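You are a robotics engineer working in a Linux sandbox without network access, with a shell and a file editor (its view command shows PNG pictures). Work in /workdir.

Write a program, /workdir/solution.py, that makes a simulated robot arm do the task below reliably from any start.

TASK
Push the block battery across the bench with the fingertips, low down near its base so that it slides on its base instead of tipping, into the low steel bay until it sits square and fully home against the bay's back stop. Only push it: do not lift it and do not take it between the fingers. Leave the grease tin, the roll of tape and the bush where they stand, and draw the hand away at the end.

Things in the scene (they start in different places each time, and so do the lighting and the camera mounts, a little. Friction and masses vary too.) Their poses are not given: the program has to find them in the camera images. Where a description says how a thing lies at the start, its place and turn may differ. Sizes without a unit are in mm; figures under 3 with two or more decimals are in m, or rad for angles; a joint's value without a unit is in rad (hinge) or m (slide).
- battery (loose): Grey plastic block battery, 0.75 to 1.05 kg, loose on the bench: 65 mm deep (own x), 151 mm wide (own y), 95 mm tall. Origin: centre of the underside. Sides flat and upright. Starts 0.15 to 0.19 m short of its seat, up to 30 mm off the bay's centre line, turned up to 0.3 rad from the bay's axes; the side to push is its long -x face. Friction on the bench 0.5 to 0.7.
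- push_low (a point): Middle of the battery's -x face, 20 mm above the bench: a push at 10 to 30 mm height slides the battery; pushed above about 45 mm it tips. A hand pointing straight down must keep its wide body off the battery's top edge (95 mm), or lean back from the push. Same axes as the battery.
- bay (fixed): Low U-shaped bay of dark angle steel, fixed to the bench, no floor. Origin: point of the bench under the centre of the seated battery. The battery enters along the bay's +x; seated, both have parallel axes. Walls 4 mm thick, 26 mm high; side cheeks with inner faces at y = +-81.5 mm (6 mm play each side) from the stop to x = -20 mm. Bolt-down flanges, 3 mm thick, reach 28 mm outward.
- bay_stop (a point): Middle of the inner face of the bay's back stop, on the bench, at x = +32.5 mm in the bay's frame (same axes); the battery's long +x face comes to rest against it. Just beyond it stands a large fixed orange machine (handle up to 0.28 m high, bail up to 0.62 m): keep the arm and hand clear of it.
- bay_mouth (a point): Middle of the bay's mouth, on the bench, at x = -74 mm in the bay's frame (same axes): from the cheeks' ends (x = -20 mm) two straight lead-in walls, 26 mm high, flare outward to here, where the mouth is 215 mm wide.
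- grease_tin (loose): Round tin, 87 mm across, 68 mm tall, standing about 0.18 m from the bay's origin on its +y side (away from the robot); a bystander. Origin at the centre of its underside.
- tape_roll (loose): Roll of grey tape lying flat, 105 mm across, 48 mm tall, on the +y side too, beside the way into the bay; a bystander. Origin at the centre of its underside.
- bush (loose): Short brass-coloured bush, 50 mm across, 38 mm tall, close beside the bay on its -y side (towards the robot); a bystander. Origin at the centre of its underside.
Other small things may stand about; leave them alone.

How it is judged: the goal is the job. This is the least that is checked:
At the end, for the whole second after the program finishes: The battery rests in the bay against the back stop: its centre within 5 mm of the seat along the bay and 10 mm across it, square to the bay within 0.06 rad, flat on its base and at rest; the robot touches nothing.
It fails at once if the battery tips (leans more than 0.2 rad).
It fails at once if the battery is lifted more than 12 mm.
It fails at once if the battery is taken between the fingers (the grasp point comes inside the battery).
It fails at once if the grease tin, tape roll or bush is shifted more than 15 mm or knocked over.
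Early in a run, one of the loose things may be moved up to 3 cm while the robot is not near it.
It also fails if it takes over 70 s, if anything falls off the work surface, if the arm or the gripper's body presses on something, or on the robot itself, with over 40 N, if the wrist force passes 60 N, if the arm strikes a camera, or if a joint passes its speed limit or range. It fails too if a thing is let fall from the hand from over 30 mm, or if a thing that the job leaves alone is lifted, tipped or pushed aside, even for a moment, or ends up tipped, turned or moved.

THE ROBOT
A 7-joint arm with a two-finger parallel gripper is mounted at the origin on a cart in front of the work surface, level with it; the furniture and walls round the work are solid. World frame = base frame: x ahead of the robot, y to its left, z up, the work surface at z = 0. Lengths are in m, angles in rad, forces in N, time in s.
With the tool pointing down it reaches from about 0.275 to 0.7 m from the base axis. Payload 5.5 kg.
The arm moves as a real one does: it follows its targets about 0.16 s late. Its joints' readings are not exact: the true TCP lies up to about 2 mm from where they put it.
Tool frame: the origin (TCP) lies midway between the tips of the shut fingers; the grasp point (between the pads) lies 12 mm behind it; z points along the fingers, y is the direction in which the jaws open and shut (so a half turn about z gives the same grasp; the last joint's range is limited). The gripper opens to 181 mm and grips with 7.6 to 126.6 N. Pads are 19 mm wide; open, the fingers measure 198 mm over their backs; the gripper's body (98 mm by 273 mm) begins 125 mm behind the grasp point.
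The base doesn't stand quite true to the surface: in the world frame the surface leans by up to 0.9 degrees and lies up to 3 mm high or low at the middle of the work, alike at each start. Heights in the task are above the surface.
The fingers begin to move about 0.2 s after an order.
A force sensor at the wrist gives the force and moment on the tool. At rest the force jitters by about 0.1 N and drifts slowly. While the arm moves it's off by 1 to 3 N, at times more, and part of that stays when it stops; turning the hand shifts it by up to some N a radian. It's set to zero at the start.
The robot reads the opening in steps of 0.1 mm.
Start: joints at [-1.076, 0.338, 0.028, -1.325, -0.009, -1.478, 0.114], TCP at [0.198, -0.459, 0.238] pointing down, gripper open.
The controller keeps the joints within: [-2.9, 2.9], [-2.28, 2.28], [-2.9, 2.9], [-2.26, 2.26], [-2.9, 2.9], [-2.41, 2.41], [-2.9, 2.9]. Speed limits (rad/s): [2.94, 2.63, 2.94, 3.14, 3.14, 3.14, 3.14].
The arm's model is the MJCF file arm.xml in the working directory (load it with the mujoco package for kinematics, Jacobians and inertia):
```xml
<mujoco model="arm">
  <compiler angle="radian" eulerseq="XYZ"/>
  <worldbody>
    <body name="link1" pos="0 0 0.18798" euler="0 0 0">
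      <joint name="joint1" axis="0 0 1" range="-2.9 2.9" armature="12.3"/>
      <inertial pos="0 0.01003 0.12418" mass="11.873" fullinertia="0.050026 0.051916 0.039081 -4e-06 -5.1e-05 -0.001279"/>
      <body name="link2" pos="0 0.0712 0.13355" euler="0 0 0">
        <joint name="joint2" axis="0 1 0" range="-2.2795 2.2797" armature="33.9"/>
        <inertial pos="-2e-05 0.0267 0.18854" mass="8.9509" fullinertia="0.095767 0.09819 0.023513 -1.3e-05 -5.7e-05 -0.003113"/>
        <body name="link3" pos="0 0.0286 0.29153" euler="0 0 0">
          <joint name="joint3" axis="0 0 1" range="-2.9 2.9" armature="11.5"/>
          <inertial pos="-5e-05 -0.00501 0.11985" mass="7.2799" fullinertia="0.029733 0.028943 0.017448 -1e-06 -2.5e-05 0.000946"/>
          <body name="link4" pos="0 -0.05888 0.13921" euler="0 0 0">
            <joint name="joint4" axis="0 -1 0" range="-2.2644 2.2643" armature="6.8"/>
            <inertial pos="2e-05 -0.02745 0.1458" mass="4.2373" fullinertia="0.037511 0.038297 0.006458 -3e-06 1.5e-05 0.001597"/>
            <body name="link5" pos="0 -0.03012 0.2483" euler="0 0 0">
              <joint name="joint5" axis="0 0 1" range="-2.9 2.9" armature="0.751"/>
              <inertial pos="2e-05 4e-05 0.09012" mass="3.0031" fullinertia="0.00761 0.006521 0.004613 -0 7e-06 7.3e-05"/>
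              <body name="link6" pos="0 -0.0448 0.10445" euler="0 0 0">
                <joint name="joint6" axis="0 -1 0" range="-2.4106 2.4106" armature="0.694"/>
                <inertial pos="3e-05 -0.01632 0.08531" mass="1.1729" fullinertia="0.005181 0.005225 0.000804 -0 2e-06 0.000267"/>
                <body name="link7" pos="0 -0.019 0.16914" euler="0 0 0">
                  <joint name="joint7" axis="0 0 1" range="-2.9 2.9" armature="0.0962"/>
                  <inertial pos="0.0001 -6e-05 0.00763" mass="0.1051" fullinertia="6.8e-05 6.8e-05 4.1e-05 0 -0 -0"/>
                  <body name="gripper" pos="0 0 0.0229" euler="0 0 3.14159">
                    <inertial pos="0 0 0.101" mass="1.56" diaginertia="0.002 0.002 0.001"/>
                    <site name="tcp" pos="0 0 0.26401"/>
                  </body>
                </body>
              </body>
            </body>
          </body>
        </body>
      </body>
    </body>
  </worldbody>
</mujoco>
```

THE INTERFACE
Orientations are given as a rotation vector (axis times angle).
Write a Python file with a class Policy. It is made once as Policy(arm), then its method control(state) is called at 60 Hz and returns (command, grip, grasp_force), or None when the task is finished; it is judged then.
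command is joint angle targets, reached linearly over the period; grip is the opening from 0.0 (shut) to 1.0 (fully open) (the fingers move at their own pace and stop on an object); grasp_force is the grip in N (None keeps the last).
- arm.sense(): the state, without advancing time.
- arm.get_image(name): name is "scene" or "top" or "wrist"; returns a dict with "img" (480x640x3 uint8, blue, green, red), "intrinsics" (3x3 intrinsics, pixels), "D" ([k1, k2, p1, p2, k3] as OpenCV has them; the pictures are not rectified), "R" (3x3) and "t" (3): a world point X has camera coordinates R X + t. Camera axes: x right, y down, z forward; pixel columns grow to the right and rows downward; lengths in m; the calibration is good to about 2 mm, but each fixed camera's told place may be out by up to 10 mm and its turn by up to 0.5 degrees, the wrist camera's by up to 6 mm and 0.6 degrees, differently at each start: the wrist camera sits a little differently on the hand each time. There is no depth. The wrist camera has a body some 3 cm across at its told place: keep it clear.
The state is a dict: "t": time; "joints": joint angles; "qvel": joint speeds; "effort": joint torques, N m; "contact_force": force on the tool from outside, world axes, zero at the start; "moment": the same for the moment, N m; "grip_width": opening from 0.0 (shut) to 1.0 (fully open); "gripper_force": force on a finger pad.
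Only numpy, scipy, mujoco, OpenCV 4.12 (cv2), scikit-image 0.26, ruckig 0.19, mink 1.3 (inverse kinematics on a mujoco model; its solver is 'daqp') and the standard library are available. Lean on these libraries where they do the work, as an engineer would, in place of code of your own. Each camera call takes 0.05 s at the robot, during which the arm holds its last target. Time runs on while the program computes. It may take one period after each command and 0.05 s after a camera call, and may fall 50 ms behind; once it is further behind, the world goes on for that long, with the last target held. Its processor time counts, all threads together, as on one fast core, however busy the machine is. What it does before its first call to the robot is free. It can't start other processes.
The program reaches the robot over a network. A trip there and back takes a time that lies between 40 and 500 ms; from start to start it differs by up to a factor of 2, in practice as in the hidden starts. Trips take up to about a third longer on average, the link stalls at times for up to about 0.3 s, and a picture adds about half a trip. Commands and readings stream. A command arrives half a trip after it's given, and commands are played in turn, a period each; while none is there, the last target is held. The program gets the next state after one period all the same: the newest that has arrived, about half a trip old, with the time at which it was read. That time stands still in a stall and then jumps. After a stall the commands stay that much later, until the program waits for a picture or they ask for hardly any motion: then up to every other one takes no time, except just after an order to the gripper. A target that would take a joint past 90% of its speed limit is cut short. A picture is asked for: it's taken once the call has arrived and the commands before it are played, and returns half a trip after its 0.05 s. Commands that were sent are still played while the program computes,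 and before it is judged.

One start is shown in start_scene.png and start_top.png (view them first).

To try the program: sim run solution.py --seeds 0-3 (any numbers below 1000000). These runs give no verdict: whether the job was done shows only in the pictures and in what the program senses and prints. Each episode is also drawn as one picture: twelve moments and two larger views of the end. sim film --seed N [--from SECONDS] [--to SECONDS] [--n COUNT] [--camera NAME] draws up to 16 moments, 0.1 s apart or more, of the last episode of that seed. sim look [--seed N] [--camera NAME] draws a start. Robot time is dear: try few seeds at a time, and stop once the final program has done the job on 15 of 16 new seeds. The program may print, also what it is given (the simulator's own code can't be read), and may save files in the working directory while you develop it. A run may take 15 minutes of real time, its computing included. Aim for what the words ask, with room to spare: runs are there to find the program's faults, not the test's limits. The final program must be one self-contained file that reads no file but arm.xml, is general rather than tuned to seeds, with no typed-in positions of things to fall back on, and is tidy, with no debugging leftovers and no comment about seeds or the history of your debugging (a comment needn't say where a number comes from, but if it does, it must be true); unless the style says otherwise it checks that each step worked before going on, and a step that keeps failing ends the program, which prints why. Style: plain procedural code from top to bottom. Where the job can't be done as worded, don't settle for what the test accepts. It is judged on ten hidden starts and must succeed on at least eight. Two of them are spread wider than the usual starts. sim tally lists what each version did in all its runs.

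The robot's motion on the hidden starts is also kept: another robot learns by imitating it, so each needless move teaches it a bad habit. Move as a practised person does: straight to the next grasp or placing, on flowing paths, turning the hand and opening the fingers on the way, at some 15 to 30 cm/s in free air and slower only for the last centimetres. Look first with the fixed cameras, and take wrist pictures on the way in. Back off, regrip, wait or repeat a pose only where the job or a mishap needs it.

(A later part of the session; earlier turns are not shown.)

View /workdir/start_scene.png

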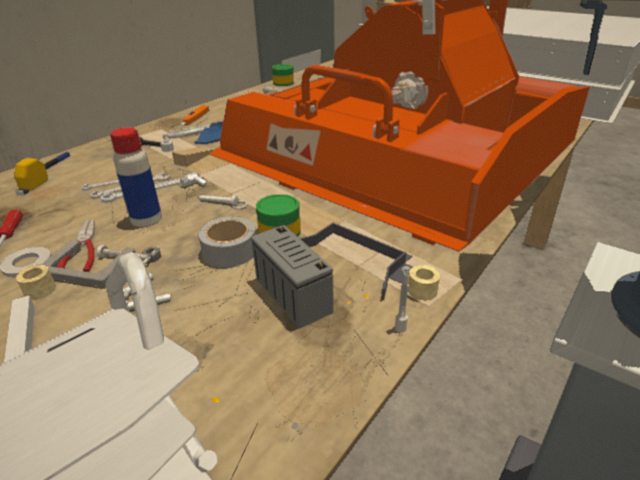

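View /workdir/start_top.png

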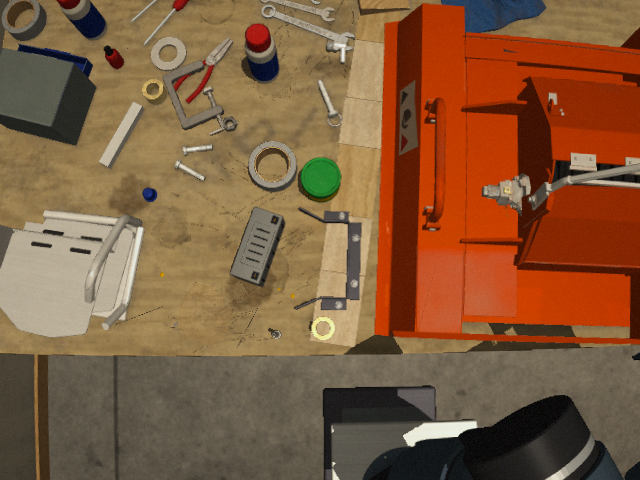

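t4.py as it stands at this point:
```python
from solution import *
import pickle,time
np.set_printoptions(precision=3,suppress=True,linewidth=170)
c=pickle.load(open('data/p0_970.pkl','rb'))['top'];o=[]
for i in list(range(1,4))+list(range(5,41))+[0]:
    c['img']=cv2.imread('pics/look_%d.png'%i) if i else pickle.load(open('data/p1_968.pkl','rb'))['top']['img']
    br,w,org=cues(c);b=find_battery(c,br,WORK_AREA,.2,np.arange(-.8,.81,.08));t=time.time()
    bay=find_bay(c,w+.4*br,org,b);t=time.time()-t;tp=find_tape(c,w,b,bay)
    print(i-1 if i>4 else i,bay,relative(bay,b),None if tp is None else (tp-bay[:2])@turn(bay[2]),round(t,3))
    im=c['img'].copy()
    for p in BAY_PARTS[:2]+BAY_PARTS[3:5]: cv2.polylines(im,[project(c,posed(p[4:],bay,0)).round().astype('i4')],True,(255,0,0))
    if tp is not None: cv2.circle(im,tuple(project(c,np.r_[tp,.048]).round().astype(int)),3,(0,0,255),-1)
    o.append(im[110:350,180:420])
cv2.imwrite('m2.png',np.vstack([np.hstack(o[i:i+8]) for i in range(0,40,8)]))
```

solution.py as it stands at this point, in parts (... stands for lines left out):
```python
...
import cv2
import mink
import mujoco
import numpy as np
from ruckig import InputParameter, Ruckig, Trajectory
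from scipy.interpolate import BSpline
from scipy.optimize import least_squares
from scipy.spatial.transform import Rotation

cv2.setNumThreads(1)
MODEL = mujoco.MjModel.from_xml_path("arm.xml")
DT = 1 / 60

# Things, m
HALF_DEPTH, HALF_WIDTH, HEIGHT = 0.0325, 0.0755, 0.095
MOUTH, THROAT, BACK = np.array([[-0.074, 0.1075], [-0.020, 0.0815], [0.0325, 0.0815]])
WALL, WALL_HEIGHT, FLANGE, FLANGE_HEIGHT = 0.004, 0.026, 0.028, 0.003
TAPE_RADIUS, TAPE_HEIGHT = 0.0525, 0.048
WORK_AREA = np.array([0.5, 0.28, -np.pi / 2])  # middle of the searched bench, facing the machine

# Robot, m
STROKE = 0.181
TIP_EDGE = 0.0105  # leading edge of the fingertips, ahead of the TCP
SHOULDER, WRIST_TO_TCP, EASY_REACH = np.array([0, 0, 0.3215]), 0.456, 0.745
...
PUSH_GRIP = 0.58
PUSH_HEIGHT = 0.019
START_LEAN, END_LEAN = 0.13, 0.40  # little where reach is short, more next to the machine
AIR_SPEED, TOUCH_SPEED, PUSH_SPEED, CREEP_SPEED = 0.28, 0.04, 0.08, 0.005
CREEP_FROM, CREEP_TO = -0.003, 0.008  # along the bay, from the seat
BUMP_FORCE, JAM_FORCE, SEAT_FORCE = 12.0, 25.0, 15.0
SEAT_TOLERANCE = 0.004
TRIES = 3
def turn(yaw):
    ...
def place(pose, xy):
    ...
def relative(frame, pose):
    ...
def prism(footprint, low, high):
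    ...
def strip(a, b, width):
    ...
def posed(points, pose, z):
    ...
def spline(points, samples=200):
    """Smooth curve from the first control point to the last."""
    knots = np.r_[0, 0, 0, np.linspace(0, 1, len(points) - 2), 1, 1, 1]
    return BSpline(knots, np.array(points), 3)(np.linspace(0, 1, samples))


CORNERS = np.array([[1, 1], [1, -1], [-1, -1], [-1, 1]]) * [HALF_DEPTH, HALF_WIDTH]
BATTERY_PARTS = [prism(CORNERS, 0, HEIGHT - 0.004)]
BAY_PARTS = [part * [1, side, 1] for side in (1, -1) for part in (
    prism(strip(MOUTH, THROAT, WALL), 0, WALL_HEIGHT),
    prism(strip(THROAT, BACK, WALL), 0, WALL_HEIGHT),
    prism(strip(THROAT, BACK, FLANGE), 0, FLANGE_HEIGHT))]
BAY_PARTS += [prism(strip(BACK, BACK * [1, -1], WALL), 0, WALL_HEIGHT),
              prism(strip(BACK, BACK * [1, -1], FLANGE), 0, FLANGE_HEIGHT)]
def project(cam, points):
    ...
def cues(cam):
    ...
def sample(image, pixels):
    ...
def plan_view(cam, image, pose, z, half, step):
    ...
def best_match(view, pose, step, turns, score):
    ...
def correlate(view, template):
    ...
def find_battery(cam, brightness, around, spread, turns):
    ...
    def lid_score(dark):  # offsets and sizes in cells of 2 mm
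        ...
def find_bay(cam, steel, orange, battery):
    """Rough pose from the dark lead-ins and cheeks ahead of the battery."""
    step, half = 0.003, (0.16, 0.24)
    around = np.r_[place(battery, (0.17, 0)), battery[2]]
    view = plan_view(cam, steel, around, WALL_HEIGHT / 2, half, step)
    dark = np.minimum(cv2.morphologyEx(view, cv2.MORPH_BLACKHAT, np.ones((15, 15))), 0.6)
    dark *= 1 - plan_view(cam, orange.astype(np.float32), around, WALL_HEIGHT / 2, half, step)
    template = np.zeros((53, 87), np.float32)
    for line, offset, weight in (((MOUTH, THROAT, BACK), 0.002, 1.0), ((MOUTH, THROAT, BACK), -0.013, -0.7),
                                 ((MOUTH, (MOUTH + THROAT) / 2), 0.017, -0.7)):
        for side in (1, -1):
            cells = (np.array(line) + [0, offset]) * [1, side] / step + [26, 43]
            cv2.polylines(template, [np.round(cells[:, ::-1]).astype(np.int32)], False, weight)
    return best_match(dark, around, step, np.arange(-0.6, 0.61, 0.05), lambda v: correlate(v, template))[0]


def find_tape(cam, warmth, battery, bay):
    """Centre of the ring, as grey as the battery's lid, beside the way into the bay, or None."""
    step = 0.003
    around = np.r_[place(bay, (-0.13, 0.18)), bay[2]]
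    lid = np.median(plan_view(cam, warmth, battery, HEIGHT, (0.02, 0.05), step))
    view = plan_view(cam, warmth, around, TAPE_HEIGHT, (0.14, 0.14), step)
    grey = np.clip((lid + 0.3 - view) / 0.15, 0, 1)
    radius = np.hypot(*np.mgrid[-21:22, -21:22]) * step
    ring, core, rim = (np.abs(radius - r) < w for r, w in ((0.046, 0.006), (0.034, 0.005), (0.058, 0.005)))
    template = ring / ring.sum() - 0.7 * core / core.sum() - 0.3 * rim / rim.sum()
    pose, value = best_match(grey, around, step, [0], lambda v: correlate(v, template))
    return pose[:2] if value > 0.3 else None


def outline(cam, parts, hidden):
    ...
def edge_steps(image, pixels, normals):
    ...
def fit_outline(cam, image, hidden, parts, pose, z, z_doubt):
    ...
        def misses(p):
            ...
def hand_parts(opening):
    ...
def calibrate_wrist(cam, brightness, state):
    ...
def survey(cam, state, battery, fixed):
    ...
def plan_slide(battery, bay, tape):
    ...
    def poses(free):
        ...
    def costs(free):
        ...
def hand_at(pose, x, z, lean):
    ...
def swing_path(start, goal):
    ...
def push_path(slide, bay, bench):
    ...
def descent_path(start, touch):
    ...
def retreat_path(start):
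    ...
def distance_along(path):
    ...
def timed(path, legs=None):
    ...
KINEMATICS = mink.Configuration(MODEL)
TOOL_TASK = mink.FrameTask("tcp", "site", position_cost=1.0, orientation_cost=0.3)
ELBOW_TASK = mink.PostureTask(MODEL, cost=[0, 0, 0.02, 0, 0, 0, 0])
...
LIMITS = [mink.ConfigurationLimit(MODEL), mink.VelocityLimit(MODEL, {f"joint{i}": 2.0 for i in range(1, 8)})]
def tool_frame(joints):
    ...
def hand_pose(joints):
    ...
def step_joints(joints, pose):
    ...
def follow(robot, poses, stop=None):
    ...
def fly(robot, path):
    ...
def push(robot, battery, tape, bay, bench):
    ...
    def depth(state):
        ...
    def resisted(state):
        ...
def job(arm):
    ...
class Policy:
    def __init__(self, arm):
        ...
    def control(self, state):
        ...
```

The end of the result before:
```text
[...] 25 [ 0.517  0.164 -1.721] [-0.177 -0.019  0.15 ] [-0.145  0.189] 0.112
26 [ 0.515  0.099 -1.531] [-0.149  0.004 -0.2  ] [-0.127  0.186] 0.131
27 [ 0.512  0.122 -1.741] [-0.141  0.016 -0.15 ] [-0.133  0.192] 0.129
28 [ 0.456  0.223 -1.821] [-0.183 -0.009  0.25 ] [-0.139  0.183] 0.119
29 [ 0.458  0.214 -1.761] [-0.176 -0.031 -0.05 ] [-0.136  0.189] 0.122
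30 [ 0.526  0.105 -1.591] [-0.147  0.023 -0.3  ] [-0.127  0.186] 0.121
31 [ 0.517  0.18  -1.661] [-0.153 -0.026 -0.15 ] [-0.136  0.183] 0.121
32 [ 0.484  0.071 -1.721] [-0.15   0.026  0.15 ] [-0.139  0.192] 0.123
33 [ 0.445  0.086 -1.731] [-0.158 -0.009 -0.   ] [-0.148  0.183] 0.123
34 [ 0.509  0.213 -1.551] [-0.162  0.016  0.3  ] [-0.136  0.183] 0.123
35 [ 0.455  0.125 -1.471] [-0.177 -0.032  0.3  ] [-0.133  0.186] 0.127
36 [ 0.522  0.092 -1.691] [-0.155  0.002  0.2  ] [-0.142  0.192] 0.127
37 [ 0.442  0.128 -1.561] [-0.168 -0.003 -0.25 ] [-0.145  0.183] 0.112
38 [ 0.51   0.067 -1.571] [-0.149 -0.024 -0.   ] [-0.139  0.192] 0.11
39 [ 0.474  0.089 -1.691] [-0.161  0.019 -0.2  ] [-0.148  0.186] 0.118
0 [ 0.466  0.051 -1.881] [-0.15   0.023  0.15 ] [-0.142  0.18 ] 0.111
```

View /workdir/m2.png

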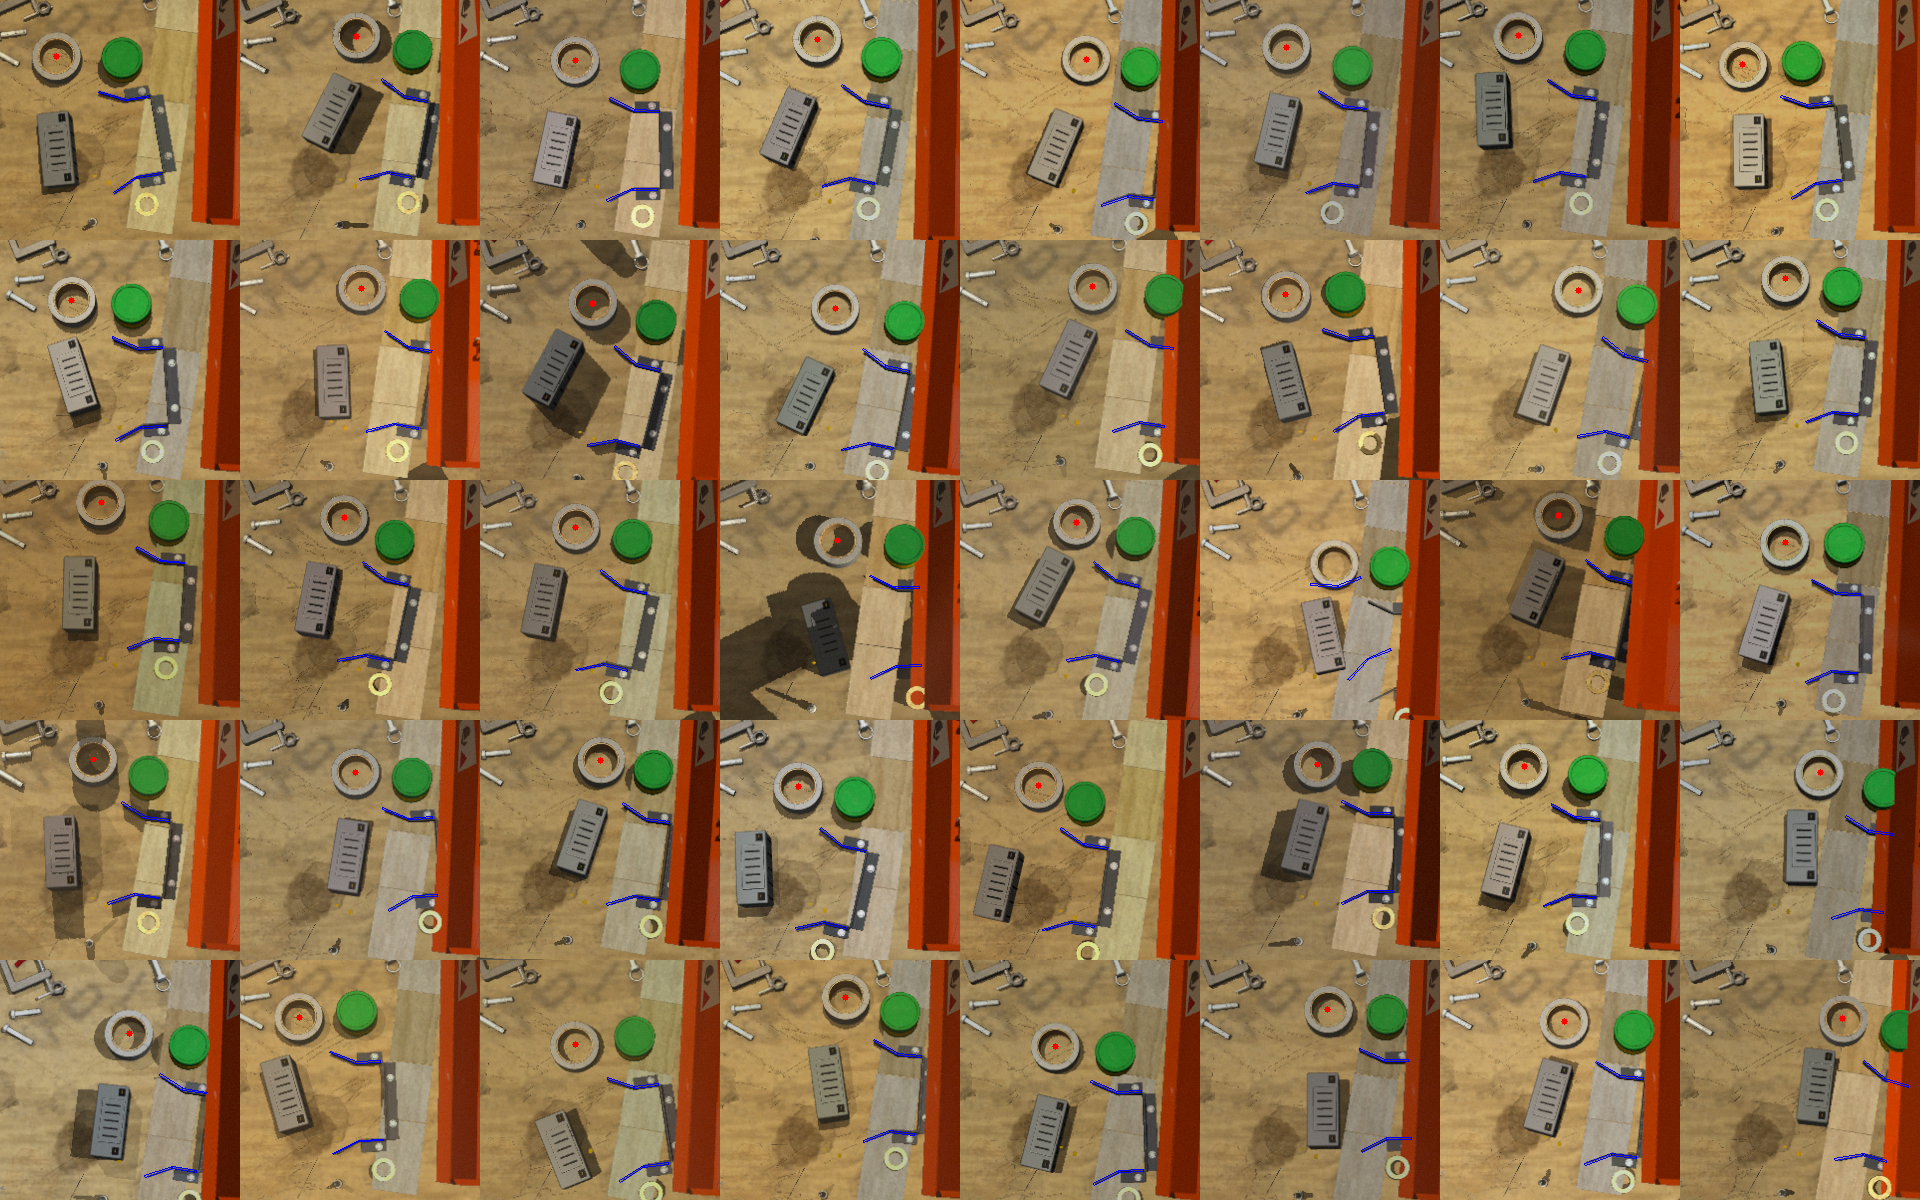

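```bash
cd /workdir; python - <<'E'
s=open('solution.py').read()
a=s.index("    template = np.zeros((53, 87)");b=s.index("def find_tape")
s=s[:a]+'''    left = np.zeros((53, 87), np.float32)
    for line, offset, weight in (((MOUTH, THROAT, BACK), 0.002, 1.0), ((MOUTH, THROAT, BACK), -0.013, -0.7),
                                 ((MOUTH, (MOUTH + THROAT) / 2), 0.017, -0.7)):
        cells = (np.array(line) + [0, offset]) / step + [26, 43]
        cv2.polylines(left, [np.round(cells[:, ::-1]).astype(np.int32)], False, weight)

    def both_sides(v):
        return np.maximum(correlate(v, left), 0) * np.maximum(correlate(v, left[:, ::-1]), 0)

    return best_match(dark, around, step, np.arange(-0.6, 0.61, 0.06), both_sides)[0]


'''+s[b:]
s=s.replace("(0.16, 0.24)","(0.147, 0.24)")
open('solution.py','w').write(s)
E
export OMP_NUM_THREADS=1 OPENBLAS_NUM_THREADS=1; python t4.py | cut -c1-80; cat > t5.py <<'E'
from solution import *
import solution as S,pickle,glob
np.set_printoptions(precision=4,suppress=True,linewidth=170)
for fn in sorted(glob.glob('data/l_*')):
    d=pickle.load(open(fn,'rb'));cam=d['wrist2'];br,w,o=cues(cam);cam=calibrate_wrist(cam,br,d['st'])
    b,(bay,z),_=survey(d['wrist2'],d['st'],d['b'],None)
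    for h in(.084,.087,.09):
      for li in (0,.0005,.001):
        r=[]
        for ins in(0,.001,.002,.003):
            parts=[prism(CORNERS-np.sign(CORNERS)*ins,0,h-.008),prism(CORNERS-np.sign(CORNERS)*li,h-.008,h)]
            p,zz,a=fit_outline(cam,w,o,parts,b,z,.0002);r.append((a,round(1000*relative(bay,p)[0],1)))
        print(h,li,[(int(a),float(x)) for a,x in r])
d=pickle.load(open('data/p0_970.pkl','rb'))
cv2.imwrite('m.png',np.hstack([cv2.resize(d['top']['img'][:400,340:],None,fx=2.4,fy=2.4),cv2.resize(d['scene']['img'][:320,220:],None,fx=3,fy=3)]))
E
python t5.py
```

View /workdir/m.png

```text
1 [ 0.517  0.183 -1.431] [-0.173 -0.005 -0.06 ] [-0.151  0.198] 0.201
2 [ 0.517  0.128 -1.811] [-0.159  0.01  -0.24 ] [-0.151  0.186] 0.184
3 [ 0.489  0.134 -1.571] [-0.18  -0.002 -0.24 ] [-0.142  0.192] 0.182
4 [ 0.507  0.17  -1.791] [-0.161 -0.009 -0.18 ] [-0.148  0.192] 0.196
5 [ 0.47   0.097 -1.731] [-0.177 -0.008 -0.24 ] [-0.145  0.192] 0.188
6 [ 0.497  0.169 -1.691] [-0.142  0.011 -0.12 ] [-0.151  0.198] 0.187
7 [ 0.52   0.19  -1.751] [-0.176  0.021  0.18 ] [-0.16   0.189] 0.179
8 [ 0.5    0.181 -1.511] [-0.146 -0.005 -0.06 ] [-0.154  0.183] 0.181
9 [ 0.495  0.165 -1.551] [-0.153  0.025  0.3  ] [-0.157  0.189] 0.192
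10 [ 0.494  0.117 -1.751] [-0.158 -0.018  0.18 ] [-0.139  0.189] 0.187
11 [ 0.458  0.15  -1.811] [-0.18   0.031 -0.24 ] [-0.136  0.189] 0.189
12 [ 0.45   0.13  -1.811] [-0.165 -0.017 -0.24 ] [-0.151  0.18 ] 0.192
13 [ 0.497  0.066 -1.731] [-0.186  0.022 -0.24 ] [-0.16   0.189] 0.18
14 [ 0.517  0.134 -1.451] [-0.16   0.007  0.12 ] [-0.139  0.195] 0.187
15 [ 0.476  0.092 -1.831] [-0.164 -0.023 -0.06 ] [-0.145  0.195] 0.17
16 [ 0.522  0.129 -1.671] [-0.158 -0.024  0.18 ] [-0.145  0.192] 0.166
17 [ 0.549  0.127 -1.691] [-0.178 -0.008  0.12 ] [-0.163  0.198] 0.192
18 [ 0.514  0.174 -1.791] [-0.143  0.005  0.06 ] [-0.127  0.192] 0.174
19 [ 0.496  0.178 -1.791] [-0.167  0.014  0.06 ] [-0.139  0.186] 0.181
20 [ 0.495  0.085 -1.571] [-0.165 -0.022  0.24 ] [-0.142  0.183] 0.16
21 [ 0.513  0.154 -1.811] [-0.153  0.031 -0.24 ] [-0.124  0.183] 0.165
22 [ 0.441  0.057 -1.591] [-0.158  0.03   0.18 ] [-0.139  0.183] 0.167
23 [ 0.514  0.126 -1.851] [-0.154  0.017 -0.12 ] [-0.157  0.183] 0.165
24 [ 0.482  0.131 -1.651] [-0.165  0.001 -0.24 ] [-0.139  0.18 ] 0.18
25 [ 0.517  0.164 -1.691] [-0.178 -0.014  0.12 ] [-0.142  0.195] 0.176
26 [ 0.513  0.098 -1.551] [-0.149  0.003 -0.18 ] [-0.13   0.186] 0.178
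27 [ 0.514  0.119 -1.711] [-0.143  0.018 -0.18 ] [-0.13   0.192] 0.168
28 [ 0.456  0.222 -1.811] [-0.183 -0.007  0.24 ] [-0.139  0.186] 0.183
29 [ 0.458  0.214 -1.751] [-0.176 -0.029 -0.06 ] [-0.133  0.192] 0.195
30 [ 0.526  0.105 -1.591] [-0.147  0.023 -0.3  ] [-0.127  0.186] 0.196
31 [ 0.519  0.178 -1.631] [-0.155 -0.024 -0.18 ] [-0.133  0.183] 0.177
32 [ 0.484  0.07  -1.691] [-0.151  0.031  0.12 ] [-0.136  0.195] 0.165
33 [ 0.442  0.084 -1.731] [-0.161 -0.006  0.   ] [-0.151  0.186] 0.159
34 [ 0.509  0.21  -1.551] [-0.165  0.016  0.3  ] [-0.139  0.183] 0.164
35 [ 0.455  0.122 -1.471] [-0.18  -0.032  0.3  ] [-0.136  0.186] 0.199
36 [ 0.525  0.091 -1.671] [-0.155  0.003  0.18 ] [-0.139  0.192] 0.177
37 [ 0.442  0.127 -1.571] [-0.168 -0.005 -0.24 ] [-0.148  0.18 ] 0.197
38 [ 0.51   0.067 -1.571] [-0.149 -0.024  0.   ] [-0.139  0.192] 0.197
39 [ 0.474  0.089 -1.711] [-0.161  0.015 -0.18 ] [-0.151  0.18 ] 0.193
0 [ 0.467  0.046 -1.851] [-0.154  0.025  0.12 ] [-0.139  0.18 ] 0.196
0.084 0 [(501, -177.2), (471, -176.7), (303, -177.0), (294, -177.1)]
0.084 0.0005 [(477, -177.5), (330, -176.9), (303, -175.5), (294, -174.1)]
0.084 0.001 [(474, -177.9), (312, -178.1), (291, -175.3), (294, -174.2)]
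0.087 0 [(546, -176.6), (576, -176.2), (513, -175.6), (354, -176.0)]
0.087 0.0005 [(537, -176.9), (567, -176.4), (381, -176.3), (357, -176.5)]
0.087 0.001 [(492, -177.2), (462, -176.7), (306, -175.4), (297, -174.1)]
0.09 0 [(318, -176.8), (504, -175.6), (510, -175.1), (438, -174.6)]
0.09 0.0005 [(522, -176.3), (576, -175.9), (570, -175.3), (375, -174.9)]
0.09 0.001 [(546, -176.7), (585, -176.1), (546, -175.6), (363, -175.9)]
0.084 0 [(477, -158.1), (336, -158.0), (309, -157.9), (303, -158.1)]
0.084 0.0005 [(393, -158.7), (330, -158.4), (306, -158.4), (297, -158.5)]
0.084 0.001 [(306, -158.9), (258, -158.8), (297, -158.9), (291, -159.0)]
0.087 0 [(540, -157.4), (555, -156.9), (393, -156.9), (345, -157.0)]
0.087 0.0005 [(489, -157.7), (477, -157.3), (321, -157.3), (297, -157.4)]
0.087 0.001 [(486, -157.8), (345, -157.9), (312, -157.8), (297, -157.9)]
0.09 0 [(360, -157.3), (537, -156.4), (537, -155.9), (381, -155.9)]
0.09 0.0005 [(549, -157.0), (564, -156.6), (528, -156.2), (348, -156.4)]
0.09 0.001 [(528, -157.3), (546, -156.9), (390, -156.7), (309, -156.8)]
```

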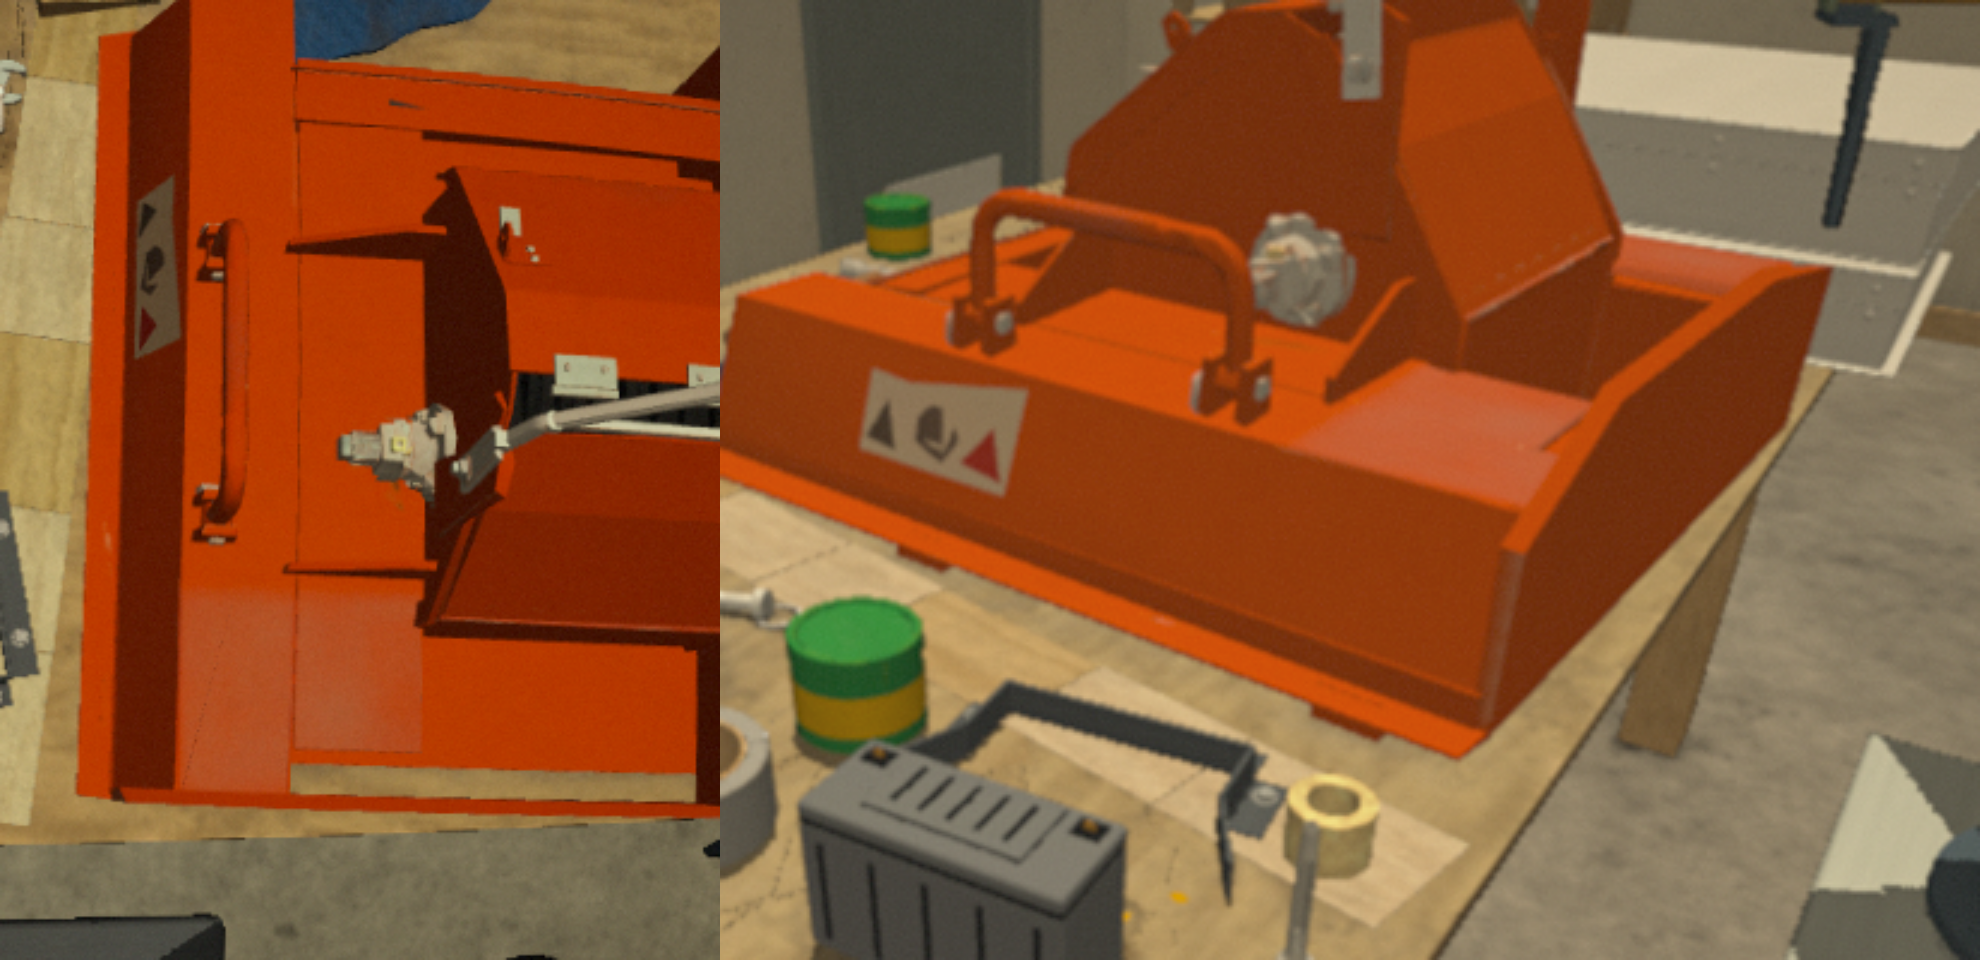

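```bash
cd /workdir; export OMP_NUM_THREADS=1 OPENBLAS_NUM_THREADS=1; python - <<'E'
s=open('solution.py').read()
s=s.replace("BATTERY_PARTS = [prism(CORNERS, 0, HEIGHT - 0.004)]","BATTERY_PARTS = [prism(CORNERS - 0.001 * np.sign(CORNERS), 0, LID - 0.01), prism(CORNERS, LID - 0.01, LID - 0.002)]")
s=s.replace("HALF_DEPTH, HALF_WIDTH, HEIGHT = 0.0325, 0.0755, 0.095","HALF_DEPTH, HALF_WIDTH, LID = 0.0325, 0.0755, 0.090").replace(", HEIGHT,",", LID,")
open('solution.py','w').write(s)
from solution import *
import pickle
d=pickle.load(open('data/p0_970.pkl','rb'))
for n,a,b in[('plate',(178,795),(1510,545)),('lip',(78,795),(1458,757)),('handle',(238,490),(1235,245)),('house',(425,628),(1465,320)),('house2',(490,510),(1402,165)),('bail',(465,475),(1360,90))]:
    r=least_squares(lambda p:np.r_[project(d['top'],p)-[340+a[0]/2.4,a[1]/2.4],project(d['scene'],p)-[220+(b[0]-720)/3,b[1]/3]],[.5,0,.1]);print(n,r.x.round(3),r.fun.round(1))
for x,px in((.335,(1830,270)),(.335,(1610,385))):
    r=least_squares(lambda p:project(d['scene'],np.r_[x,p])-[220+(px[0]-720)/3,px[1]/3],[0,.1]);print(r.x)
E
cat > mkdev.py <<'E'
s=open('solution.py').read()+'''

import pickle,time,os
LOG={'ticks':[],'pics':[],'seen':[]}
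_survey=survey
def survey(cam,state,b,f):
    t=time.process_time();r=_survey(cam,state,b,f);LOG['seen'].append((cam,state,b,f,r,len(LOG['ticks'])))
    if r: print('rel',relative(r[1][0],r[0]).round(4),'bay',r[1][0].round(3),'bench',round(r[1][1],4),'moved',(r[0]-b).round(3),'tape',r[2] is not None,'cpu',round(time.process_time()-t,2),'t',state['t'])
    return r
_P=Policy
class Policy(_P):
    def __init__(s,arm): super().__init__(arm);s.arm=arm;s.done=False
    def control(s,st):
        r=super().control(st)
        if r is None:
            LOG['end']={n:s.arm.get_image(n) for n in('wrist','scene')};LOG['st']=s.arm.sense()
            b=LOG['seen'][0][2] if LOG['seen'] else [0,0]
            n='/workdir/data/r_%d_%d.pkl'%(b[0]*1000,b[1]*1000);pickle.dump(LOG,open(n,'wb'));print(n)
        else: LOG['ticks'].append((r[0],st))
        return r
'''
open('dev.py','w').write(s)
E
python mkdev.py; sim run dev.py --seeds 1
```

```text
plate [0.348 0.006 0.127] [-2.1 -6.8  5.9  0.9]
lip [0.342 0.077 0.024] [-0.9 -2.7  2.2  0.3]
handle [ 0.563 -0.032  0.26 ] [-1.  -1.9  2.2  0.3]
house [ 0.464 -0.191  0.188] [-0.9 -2.4  2.6  0.4]
house2 [ 0.539 -0.221  0.278] [-0.2 -0.5  0.6  0.1]
bail [ 0.557 -0.185  0.329] [-0.7 -1.5  1.9  0.3]
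[-0.89067894  0.08119947]
[-0.05507332  0.2085127 ]
seed 1: ran (30.11 s, 0.53 s of it while the program computed)
  peaks (forces smoothed over 0.04 s; joint_speed as a share of its limit): {'wrist_N': 16.34, 'joint_speed': 0.32}
  printed:
    rel [-0.176  -0.0063 -0.0478] bay [ 0.53   0.172 -1.424] bench -0.0045 moved [ 0.008 -0.008  0.02 ] tape True cpu 0.49 t 4.3917
    Resistance +5.9 mm from the seat.
    rel [ 0.0031 -0.0033 -0.0026] bay [ 0.53   0.172 -1.424] bench -0.0045 moved [-0.004  0.002 -0.003] tape False cpu 0.13 t 12.6667
    The stop was not felt.
    rel [ 0.0035 -0.0033 -0.0022] bay [ 0.53   0.172 -1.424] bench -0.0045 moved [-0.004  0.002 -0.003] tape False cpu 0.1 t 20.4417
    The stop was not felt.
    Stopped: the battery is not known to be seated after 3 tries.
    /workdir/data/r_490_353.pkl
seed 1 drawn, picture: /workdir/pics/film_5_1.png
1 run
```

```bash
cd /workdir; cat > tr.py <<'E'
from solution import *
import pickle,sys
np.set_printoptions(precision=1,suppress=True,linewidth=170)
L=pickle.load(open(sys.argv[1],'rb'));bay=L['seen'][0][4][1][0];n=int(sys.argv[2])
def f(q):
    h=hand_pose(q);r=relative(bay,h[[0,1,3]]);return np.r_[r[0]+HALF_DEPTH,r[1],h[2],r[2]/10]*1000
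for q,s in L['ticks'][L['seen'][0][5]:(L['seen'][1][5] if len(L['seen'])>1 and len(sys.argv)<4 else None):n]:
    F=s['contact_force'];print('%.2f'%s['t'],f(q),f(s['joints']),np.r_[F[:2]@turn(bay[2]),F[2]],round(s['moment'][2],2),round(s['grip_width'],2))
E
python tr.py data/r_490_353.pkl 6
```

View /workdir/pics/film_5_1.png

```text
4.12 [-118.1  -15.5  185.    -6.7] [-112.1  -27.4  190.4   -5.9] [-0.2  0.2 -0.5] -0.0 1.0
4.80 [-118.8  -15.4  184.8   -6.7] [-118.4  -16.   185.2   -6.7] [-0.2 -0.1  0.1] 0.0 1.0
4.91 [-122.8  -14.8  183.4   -6.6] [-118.4  -15.9  185.1   -6.7] [-0.1 -0.2  0.1] -0.0 1.0
5.01 [-132.2  -13.4  180.1   -6.4] [-118.5  -15.8  185.1   -6.7] [-0.1 -0.3  0.1] -0.01 1.0
5.10 [-146.9  -11.2  174.2   -6. ] [-118.7  -15.4  185.    -6.8] [-0.1 -0.3  0.1] 0.0 0.99
5.19 [-166.2   -8.4  164.2   -5.6] [-121.   -14.   184.4   -7. ] [ 1.1 -0.1  0.8] -0.0 0.91
5.32 [-186.6   -5.5  147.9   -5.1] [-132.3  -11.4  181.3   -6.8] [ 0.3 -0.5  0.7] 0.0 0.76
5.41 [-200.7   -3.7  124.1   -4.8] [-144.2   -9.9  176.5   -6.4] [ 1.4 -0.9 -0.2] -0.01 0.65
5.47 [-205.4   -3.3   96.6   -4.8] [-155.7   -8.3  170.9   -6.1] [ 0.7 -0.2  0.7] -0.01 0.6
5.60 [-207.    -3.3   69.1   -4.8] [-179.9   -5.1  154.1   -5.4] [-1.6  0.7  0.9] -0.01 0.58
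5.71 [-206.5   -3.3   44.4   -4.8] [-195.8   -5.1  130.4   -4.9] [-1.2 -0.4 -0.8] 0.0 0.58
5.80 [-202.9   -3.4   25.6   -4.8] [-203.9   -4.6  108.1   -4.7] [-0.6 -0.2 -1.4] -0.0 0.58
5.92 [-194.2   -3.9   16.2   -4.8] [-210.1   -0.9   84.4   -4.8] [-1.3 -0.3  0.3] -0.0 0.58
6.01 [-186.7   -4.2   14.7   -4.8] [-210.9   -0.7   62.9   -4.8] [-0.6 -0.2  0.4] 0.0 0.58
6.10 [-182.2   -4.4   14.5   -4.8] [-209.3   -1.5   41.9   -4.8] [-1.3 -0.2 -0.7] 0.0 0.58
6.20 [-178.2   -4.6   14.5   -4.8] [-203.3   -3.2   24.    -4.5] [-1.3  0.1 -1.4] -0.0 0.58
6.31 [-174.2   -4.9   14.5   -4.4] [-194.4   -6.7   14.2   -4.4] [-0.1 -0.3 -1.3] -0.0 0.58
6.41 [-170.    -5.2   14.5   -3.5] [-187.    -6.6   12.5   -4.7] [-0.2 -0.  -0.1] 0.0 0.58
6.51 [-163.9   -5.6   14.5   -2.3] [-182.    -4.8   14.2   -4.8] [0.3 0.4 0.2] 0.0 0.58
6.61 [-156.    -5.9   14.5   -1.1] [-177.6   -4.2   15.2   -4.7] [-0.2  0.  -0.1] 0.01 0.58
6.69 [-148.1   -6.    14.5    0. ] [-173.7   -4.5   15.1   -4.2] [ 0.1 -0.5  0.6] 0.0 0.58
6.81 [-140.1   -6.    14.5    0.9] [-167.7   -4.9   15.1   -3.1] [-3.1  0.1 -0.4] -0.02 0.58
6.91 [-132.1   -5.8   14.5    1.7] [-160.9   -5.3   14.9   -1.9] [-3.2 -0.5  2.5] -0.02 0.58
7.01 [-124.1   -5.6   14.5    2.4] [-153.2   -5.7   14.7   -0.7] [-3.1 -0.5  2.9] -0.01 0.58
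7.11 [-116.1   -5.2   14.5    2.9] [-145.3   -5.9   14.5    0.3] [-4.  -0.5  3.4] -0.03 0.58
7.21 [-108.2   -4.7   14.5    3.1] [-137.2   -5.9   14.5    1.2] [-3.1 -0.7  2.8] -0.03 0.58
7.31 [-100.2   -4.    14.5    3.1] [-129.1   -5.7   14.5    1.9] [-2.8 -0.8  3.2] -0.03 0.58
7.41 [-92.3  -3.2  14.5   2.7] [-121.1   -5.4   14.5    2.5] [-2.6 -0.7  3.1] -0.02 0.58
7.47 [-84.3  -2.3  14.5   2.1] [-116.5   -5.1   14.5    2.7] [-2.6 -0.2  3.4] -0.03 0.58
7.60 [-76.4  -1.4  14.5   1.3] [-106.3   -3.9   14.5    3.2] [-2.9 -0.9  2.2] -0.07 0.58
7.72 [-68.5  -0.6  14.5   0.6] [-98.2  -1.7  15.    3.1] [-2.7  0.2 -1.6] -0.01 0.58
7.81 [-60.5  -0.1  14.5   0.1] [-90.9  -0.8  16.4   2.5] [-2.2 -0.6 -1. ] 0.0 0.58
7.90 [-52.5  -0.   14.5   0. ] [-83.6   0.2  17.5   1.8] [-2.2 -0.3 -1.1] 0.01 0.58
7.99 [-44.5  -0.   14.5   0. ] [-76.    0.7  17.    1.1] [-3.4 -0.1  3.9] 0.02 0.58
8.07 [-36.5  -0.   14.5   0. ] [-68.9   0.7  15.9   0.6] [-3.8 -0.4  3.1] 0.03 0.58
8.20 [-28.5  -0.   14.5   0. ] [-58.3   0.4  14.7   0.2] [-3.9  0.2  2.5] 0.01 0.58
8.28 [-20.5  -0.   14.5   0. ] [-52.2   0.2  14.5   0.1] [-3.2 -0.5  3.2] 0.01 0.58
8.41 [-12.6  -0.   14.5   0. ] [-41.6   0.1  14.6   0. ] [-2.7  0.4  1.6] 0.0 0.58
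8.51 [-6.2 -0.  14.5  0. ] [-33.6   0.1  14.6  -0. ] [-2.8  0.   1.2] 0.0 0.58
8.59 [-3.5 -0.  14.5  0. ] [-26.9   0.   14.6   0. ] [-3.8  0.3  1.9] 0.05 0.58
8.70 [-2.8  0.  14.5 -0. ] [-16.7  -2.3  13.5   0.1] [-2.   0.1  2.1] 0.05 0.58
8.80 [-2.3  0.  14.5 -0. ] [-8.6 -3.4 11.1 -0.1] [-2.3 -0.2  1.9] -0.0 0.58
8.90 [-1.8  0.  14.5 -0. ] [-3.7 -2.7 12.  -0.2] [-1.  -0.9 -1.7] -0.08 0.58
8.99 [-1.3  0.  14.5 -0. ] [-2.4 -1.3 13.7 -0.3] [-1.6 -0.9 -1. ] -0.13 0.58
9.10 [-0.8  0.  14.5 -0. ] [-2.3 -0.4 14.5 -0.2] [-1.6 -1.1 -0.9] -0.19 0.58
9.21 [-0.3  0.  14.5 -0. ] [-1.9 -0.3 14.4 -0.1] [-2.1 -1.   0.5] -0.17 0.58
9.30 [ 0.2  0.  14.5 -0. ] [-1.6 -0.2 14.3 -0. ] [-2.6 -0.8  1. ] -0.15 0.58
9.41 [ 0.7  0.  14.5 -0. ] [-1.1 -0.1 14.4 -0. ] [-2.6 -0.8  0.2] -0.12 0.58
9.51 [ 1.2  0.  14.5 -0. ] [-0.6 -0.  14.5 -0. ] [-2.3 -0.5 -0.4] -0.06 0.58
9.62 [ 1.7  0.  14.5 -0. ] [-0.   0.  14.5 -0. ] [-2.5 -0.3 -0.4] -0.02 0.58
9.69 [ 2.2  0.  14.5 -0. ] [ 0.4  0.1 14.5 -0. ] [-2.4  0.2 -0.6] -0.01 0.58
9.77 [ 2.7 -0.  14.5 -0. ] [ 0.8  0.1 14.5 -0. ] [-2.4 -0.  -0.4] -0.01 0.58
9.87 [ 3.2 -0.  14.5 -0. ] [ 1.3  0.1 14.5 -0. ] [-2.2 -0.1 -0.8] 0.0 0.58
10.00 [ 3.7 -0.  14.5 -0. ] [ 1.9  0.1 14.5 -0. ] [-2.3 -0.1 -1.1] 0.0 0.58
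10.10 [ 4.2 -0.  14.5 -0. ] [ 2.4  0.  14.5 -0. ] [-2.2  0.  -1. ] 0.01 0.58
10.22 [ 4.7 -0.  14.5 -0. ] [ 3.   0.  14.5 -0. ] [-2.   0.2 -0.9] 0.0 0.58
10.31 [ 5.2 -0.  14.5 -0. ] [ 3.5  0.  14.5 -0. ] [-2.1  0.2 -1. ] 0.01 0.58
10.39 [ 5.7 -0.  14.5 -0. ] [ 3.9  0.  14.6 -0. ] [-2.2  0.  -1. ] 0.01 0.58
10.48 [ 6.2 -0.  14.5 -0. ] [ 4.4  0.  14.6 -0. ] [-2.2  0.2 -0.7] 0.0 0.58
10.60 [ 6.7 -0.  14.5 -0. ] [ 5.   0.1 14.6 -0. ] [-2.3  0.3 -1. ] 0.01 0.58
10.68 [ 7.2 -0.  14.5 -0. ] [ 5.3  0.  14.5 -0. ] [-2.8 -0.1 -0.9] 0.02 0.58
10.81 [ 7.7 -0.  14.5 -0. ] [ 5.6  0.  14.5  0. ] [-6.  -1.1 -0.1] 0.0 0.58
10.89 [ 8.   0.  14.5 -0. ] [ 5.7  0.1 14.4  0. ] [-8.2 -1.7  0.5] -0.08 0.58
11.02 [ 8.   0.  14.5  0. ] [ 5.8  0.1 14.4  0. ] [-11.3  -2.8   1.5] -0.22 0.58
11.09 [ 8.   0.  14.5  0. ] [ 5.8  0.1 14.4  0.1] [-13.2  -3.6   2. ] -0.32 0.58
11.21 [ 7.9 -0.  14.5  0. ] [ 5.9  0.2 14.4  0.1] [-15.5  -4.4   2.4] -0.43 0.58
11.30 [ 5.7 -0.  14.5  0. ] [ 5.9  0.1 14.4  0.1] [-15.8  -4.5   2.1] -0.45 0.58
11.42 [-1.3 -0.  15.5  0. ] [ 5.9  0.1 14.4  0.1] [-15.8  -4.4   2.4] -0.45 0.58
11.50 [-12.8  -0.   21.2   0. ] [ 6.   0.2 14.4  0.1] [-15.8  -4.4   2.4] -0.45 0.58
11.62 [-24.9  -0.   35.6   0. ] [ 5.9  0.1 14.4  0.1] [-14.4  -4.    1.6] -0.42 0.58
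11.67 [-34.4  -0.   56.6   0. ] [ 5.6  0.  15.1  0.1] [-3.6 -0.8 -5.5] -0.01 0.58
11.80 [-41.3  -0.   80.1   0. ] [-2.7  1.2 22.5 -0.1] [ 0.1  0.5 -0.5] 0.02 0.58
11.91 [-46.1  -0.  102.3   0. ] [-17.1   0.1  31.3  -0.2] [-1.4 -0.5 -0.3] -0.0 0.58
12.01 [-49.2  -0.  120.1   0. ] [-26.9  -1.   45.5   0.1] [ 0.5  0.9 -1.5] 0.0 0.58
12.10 [-50.9  -0.  132.1   0. ] [-35.3  -1.4  64.7   0.4] [-1.5  1.3 -1.9] 0.01 0.58
12.21 [-51.8  -0.  138.2   0. ] [-43.7  -0.6  89.9   0.4] [-0.8  0.2  2.1] 0.0 0.58
12.29 [-52.   -0.  139.9   0. ] [-47.3  -0.1 106.2   0.3] [-0.2  0.3  1.1] 0.01 0.58
```

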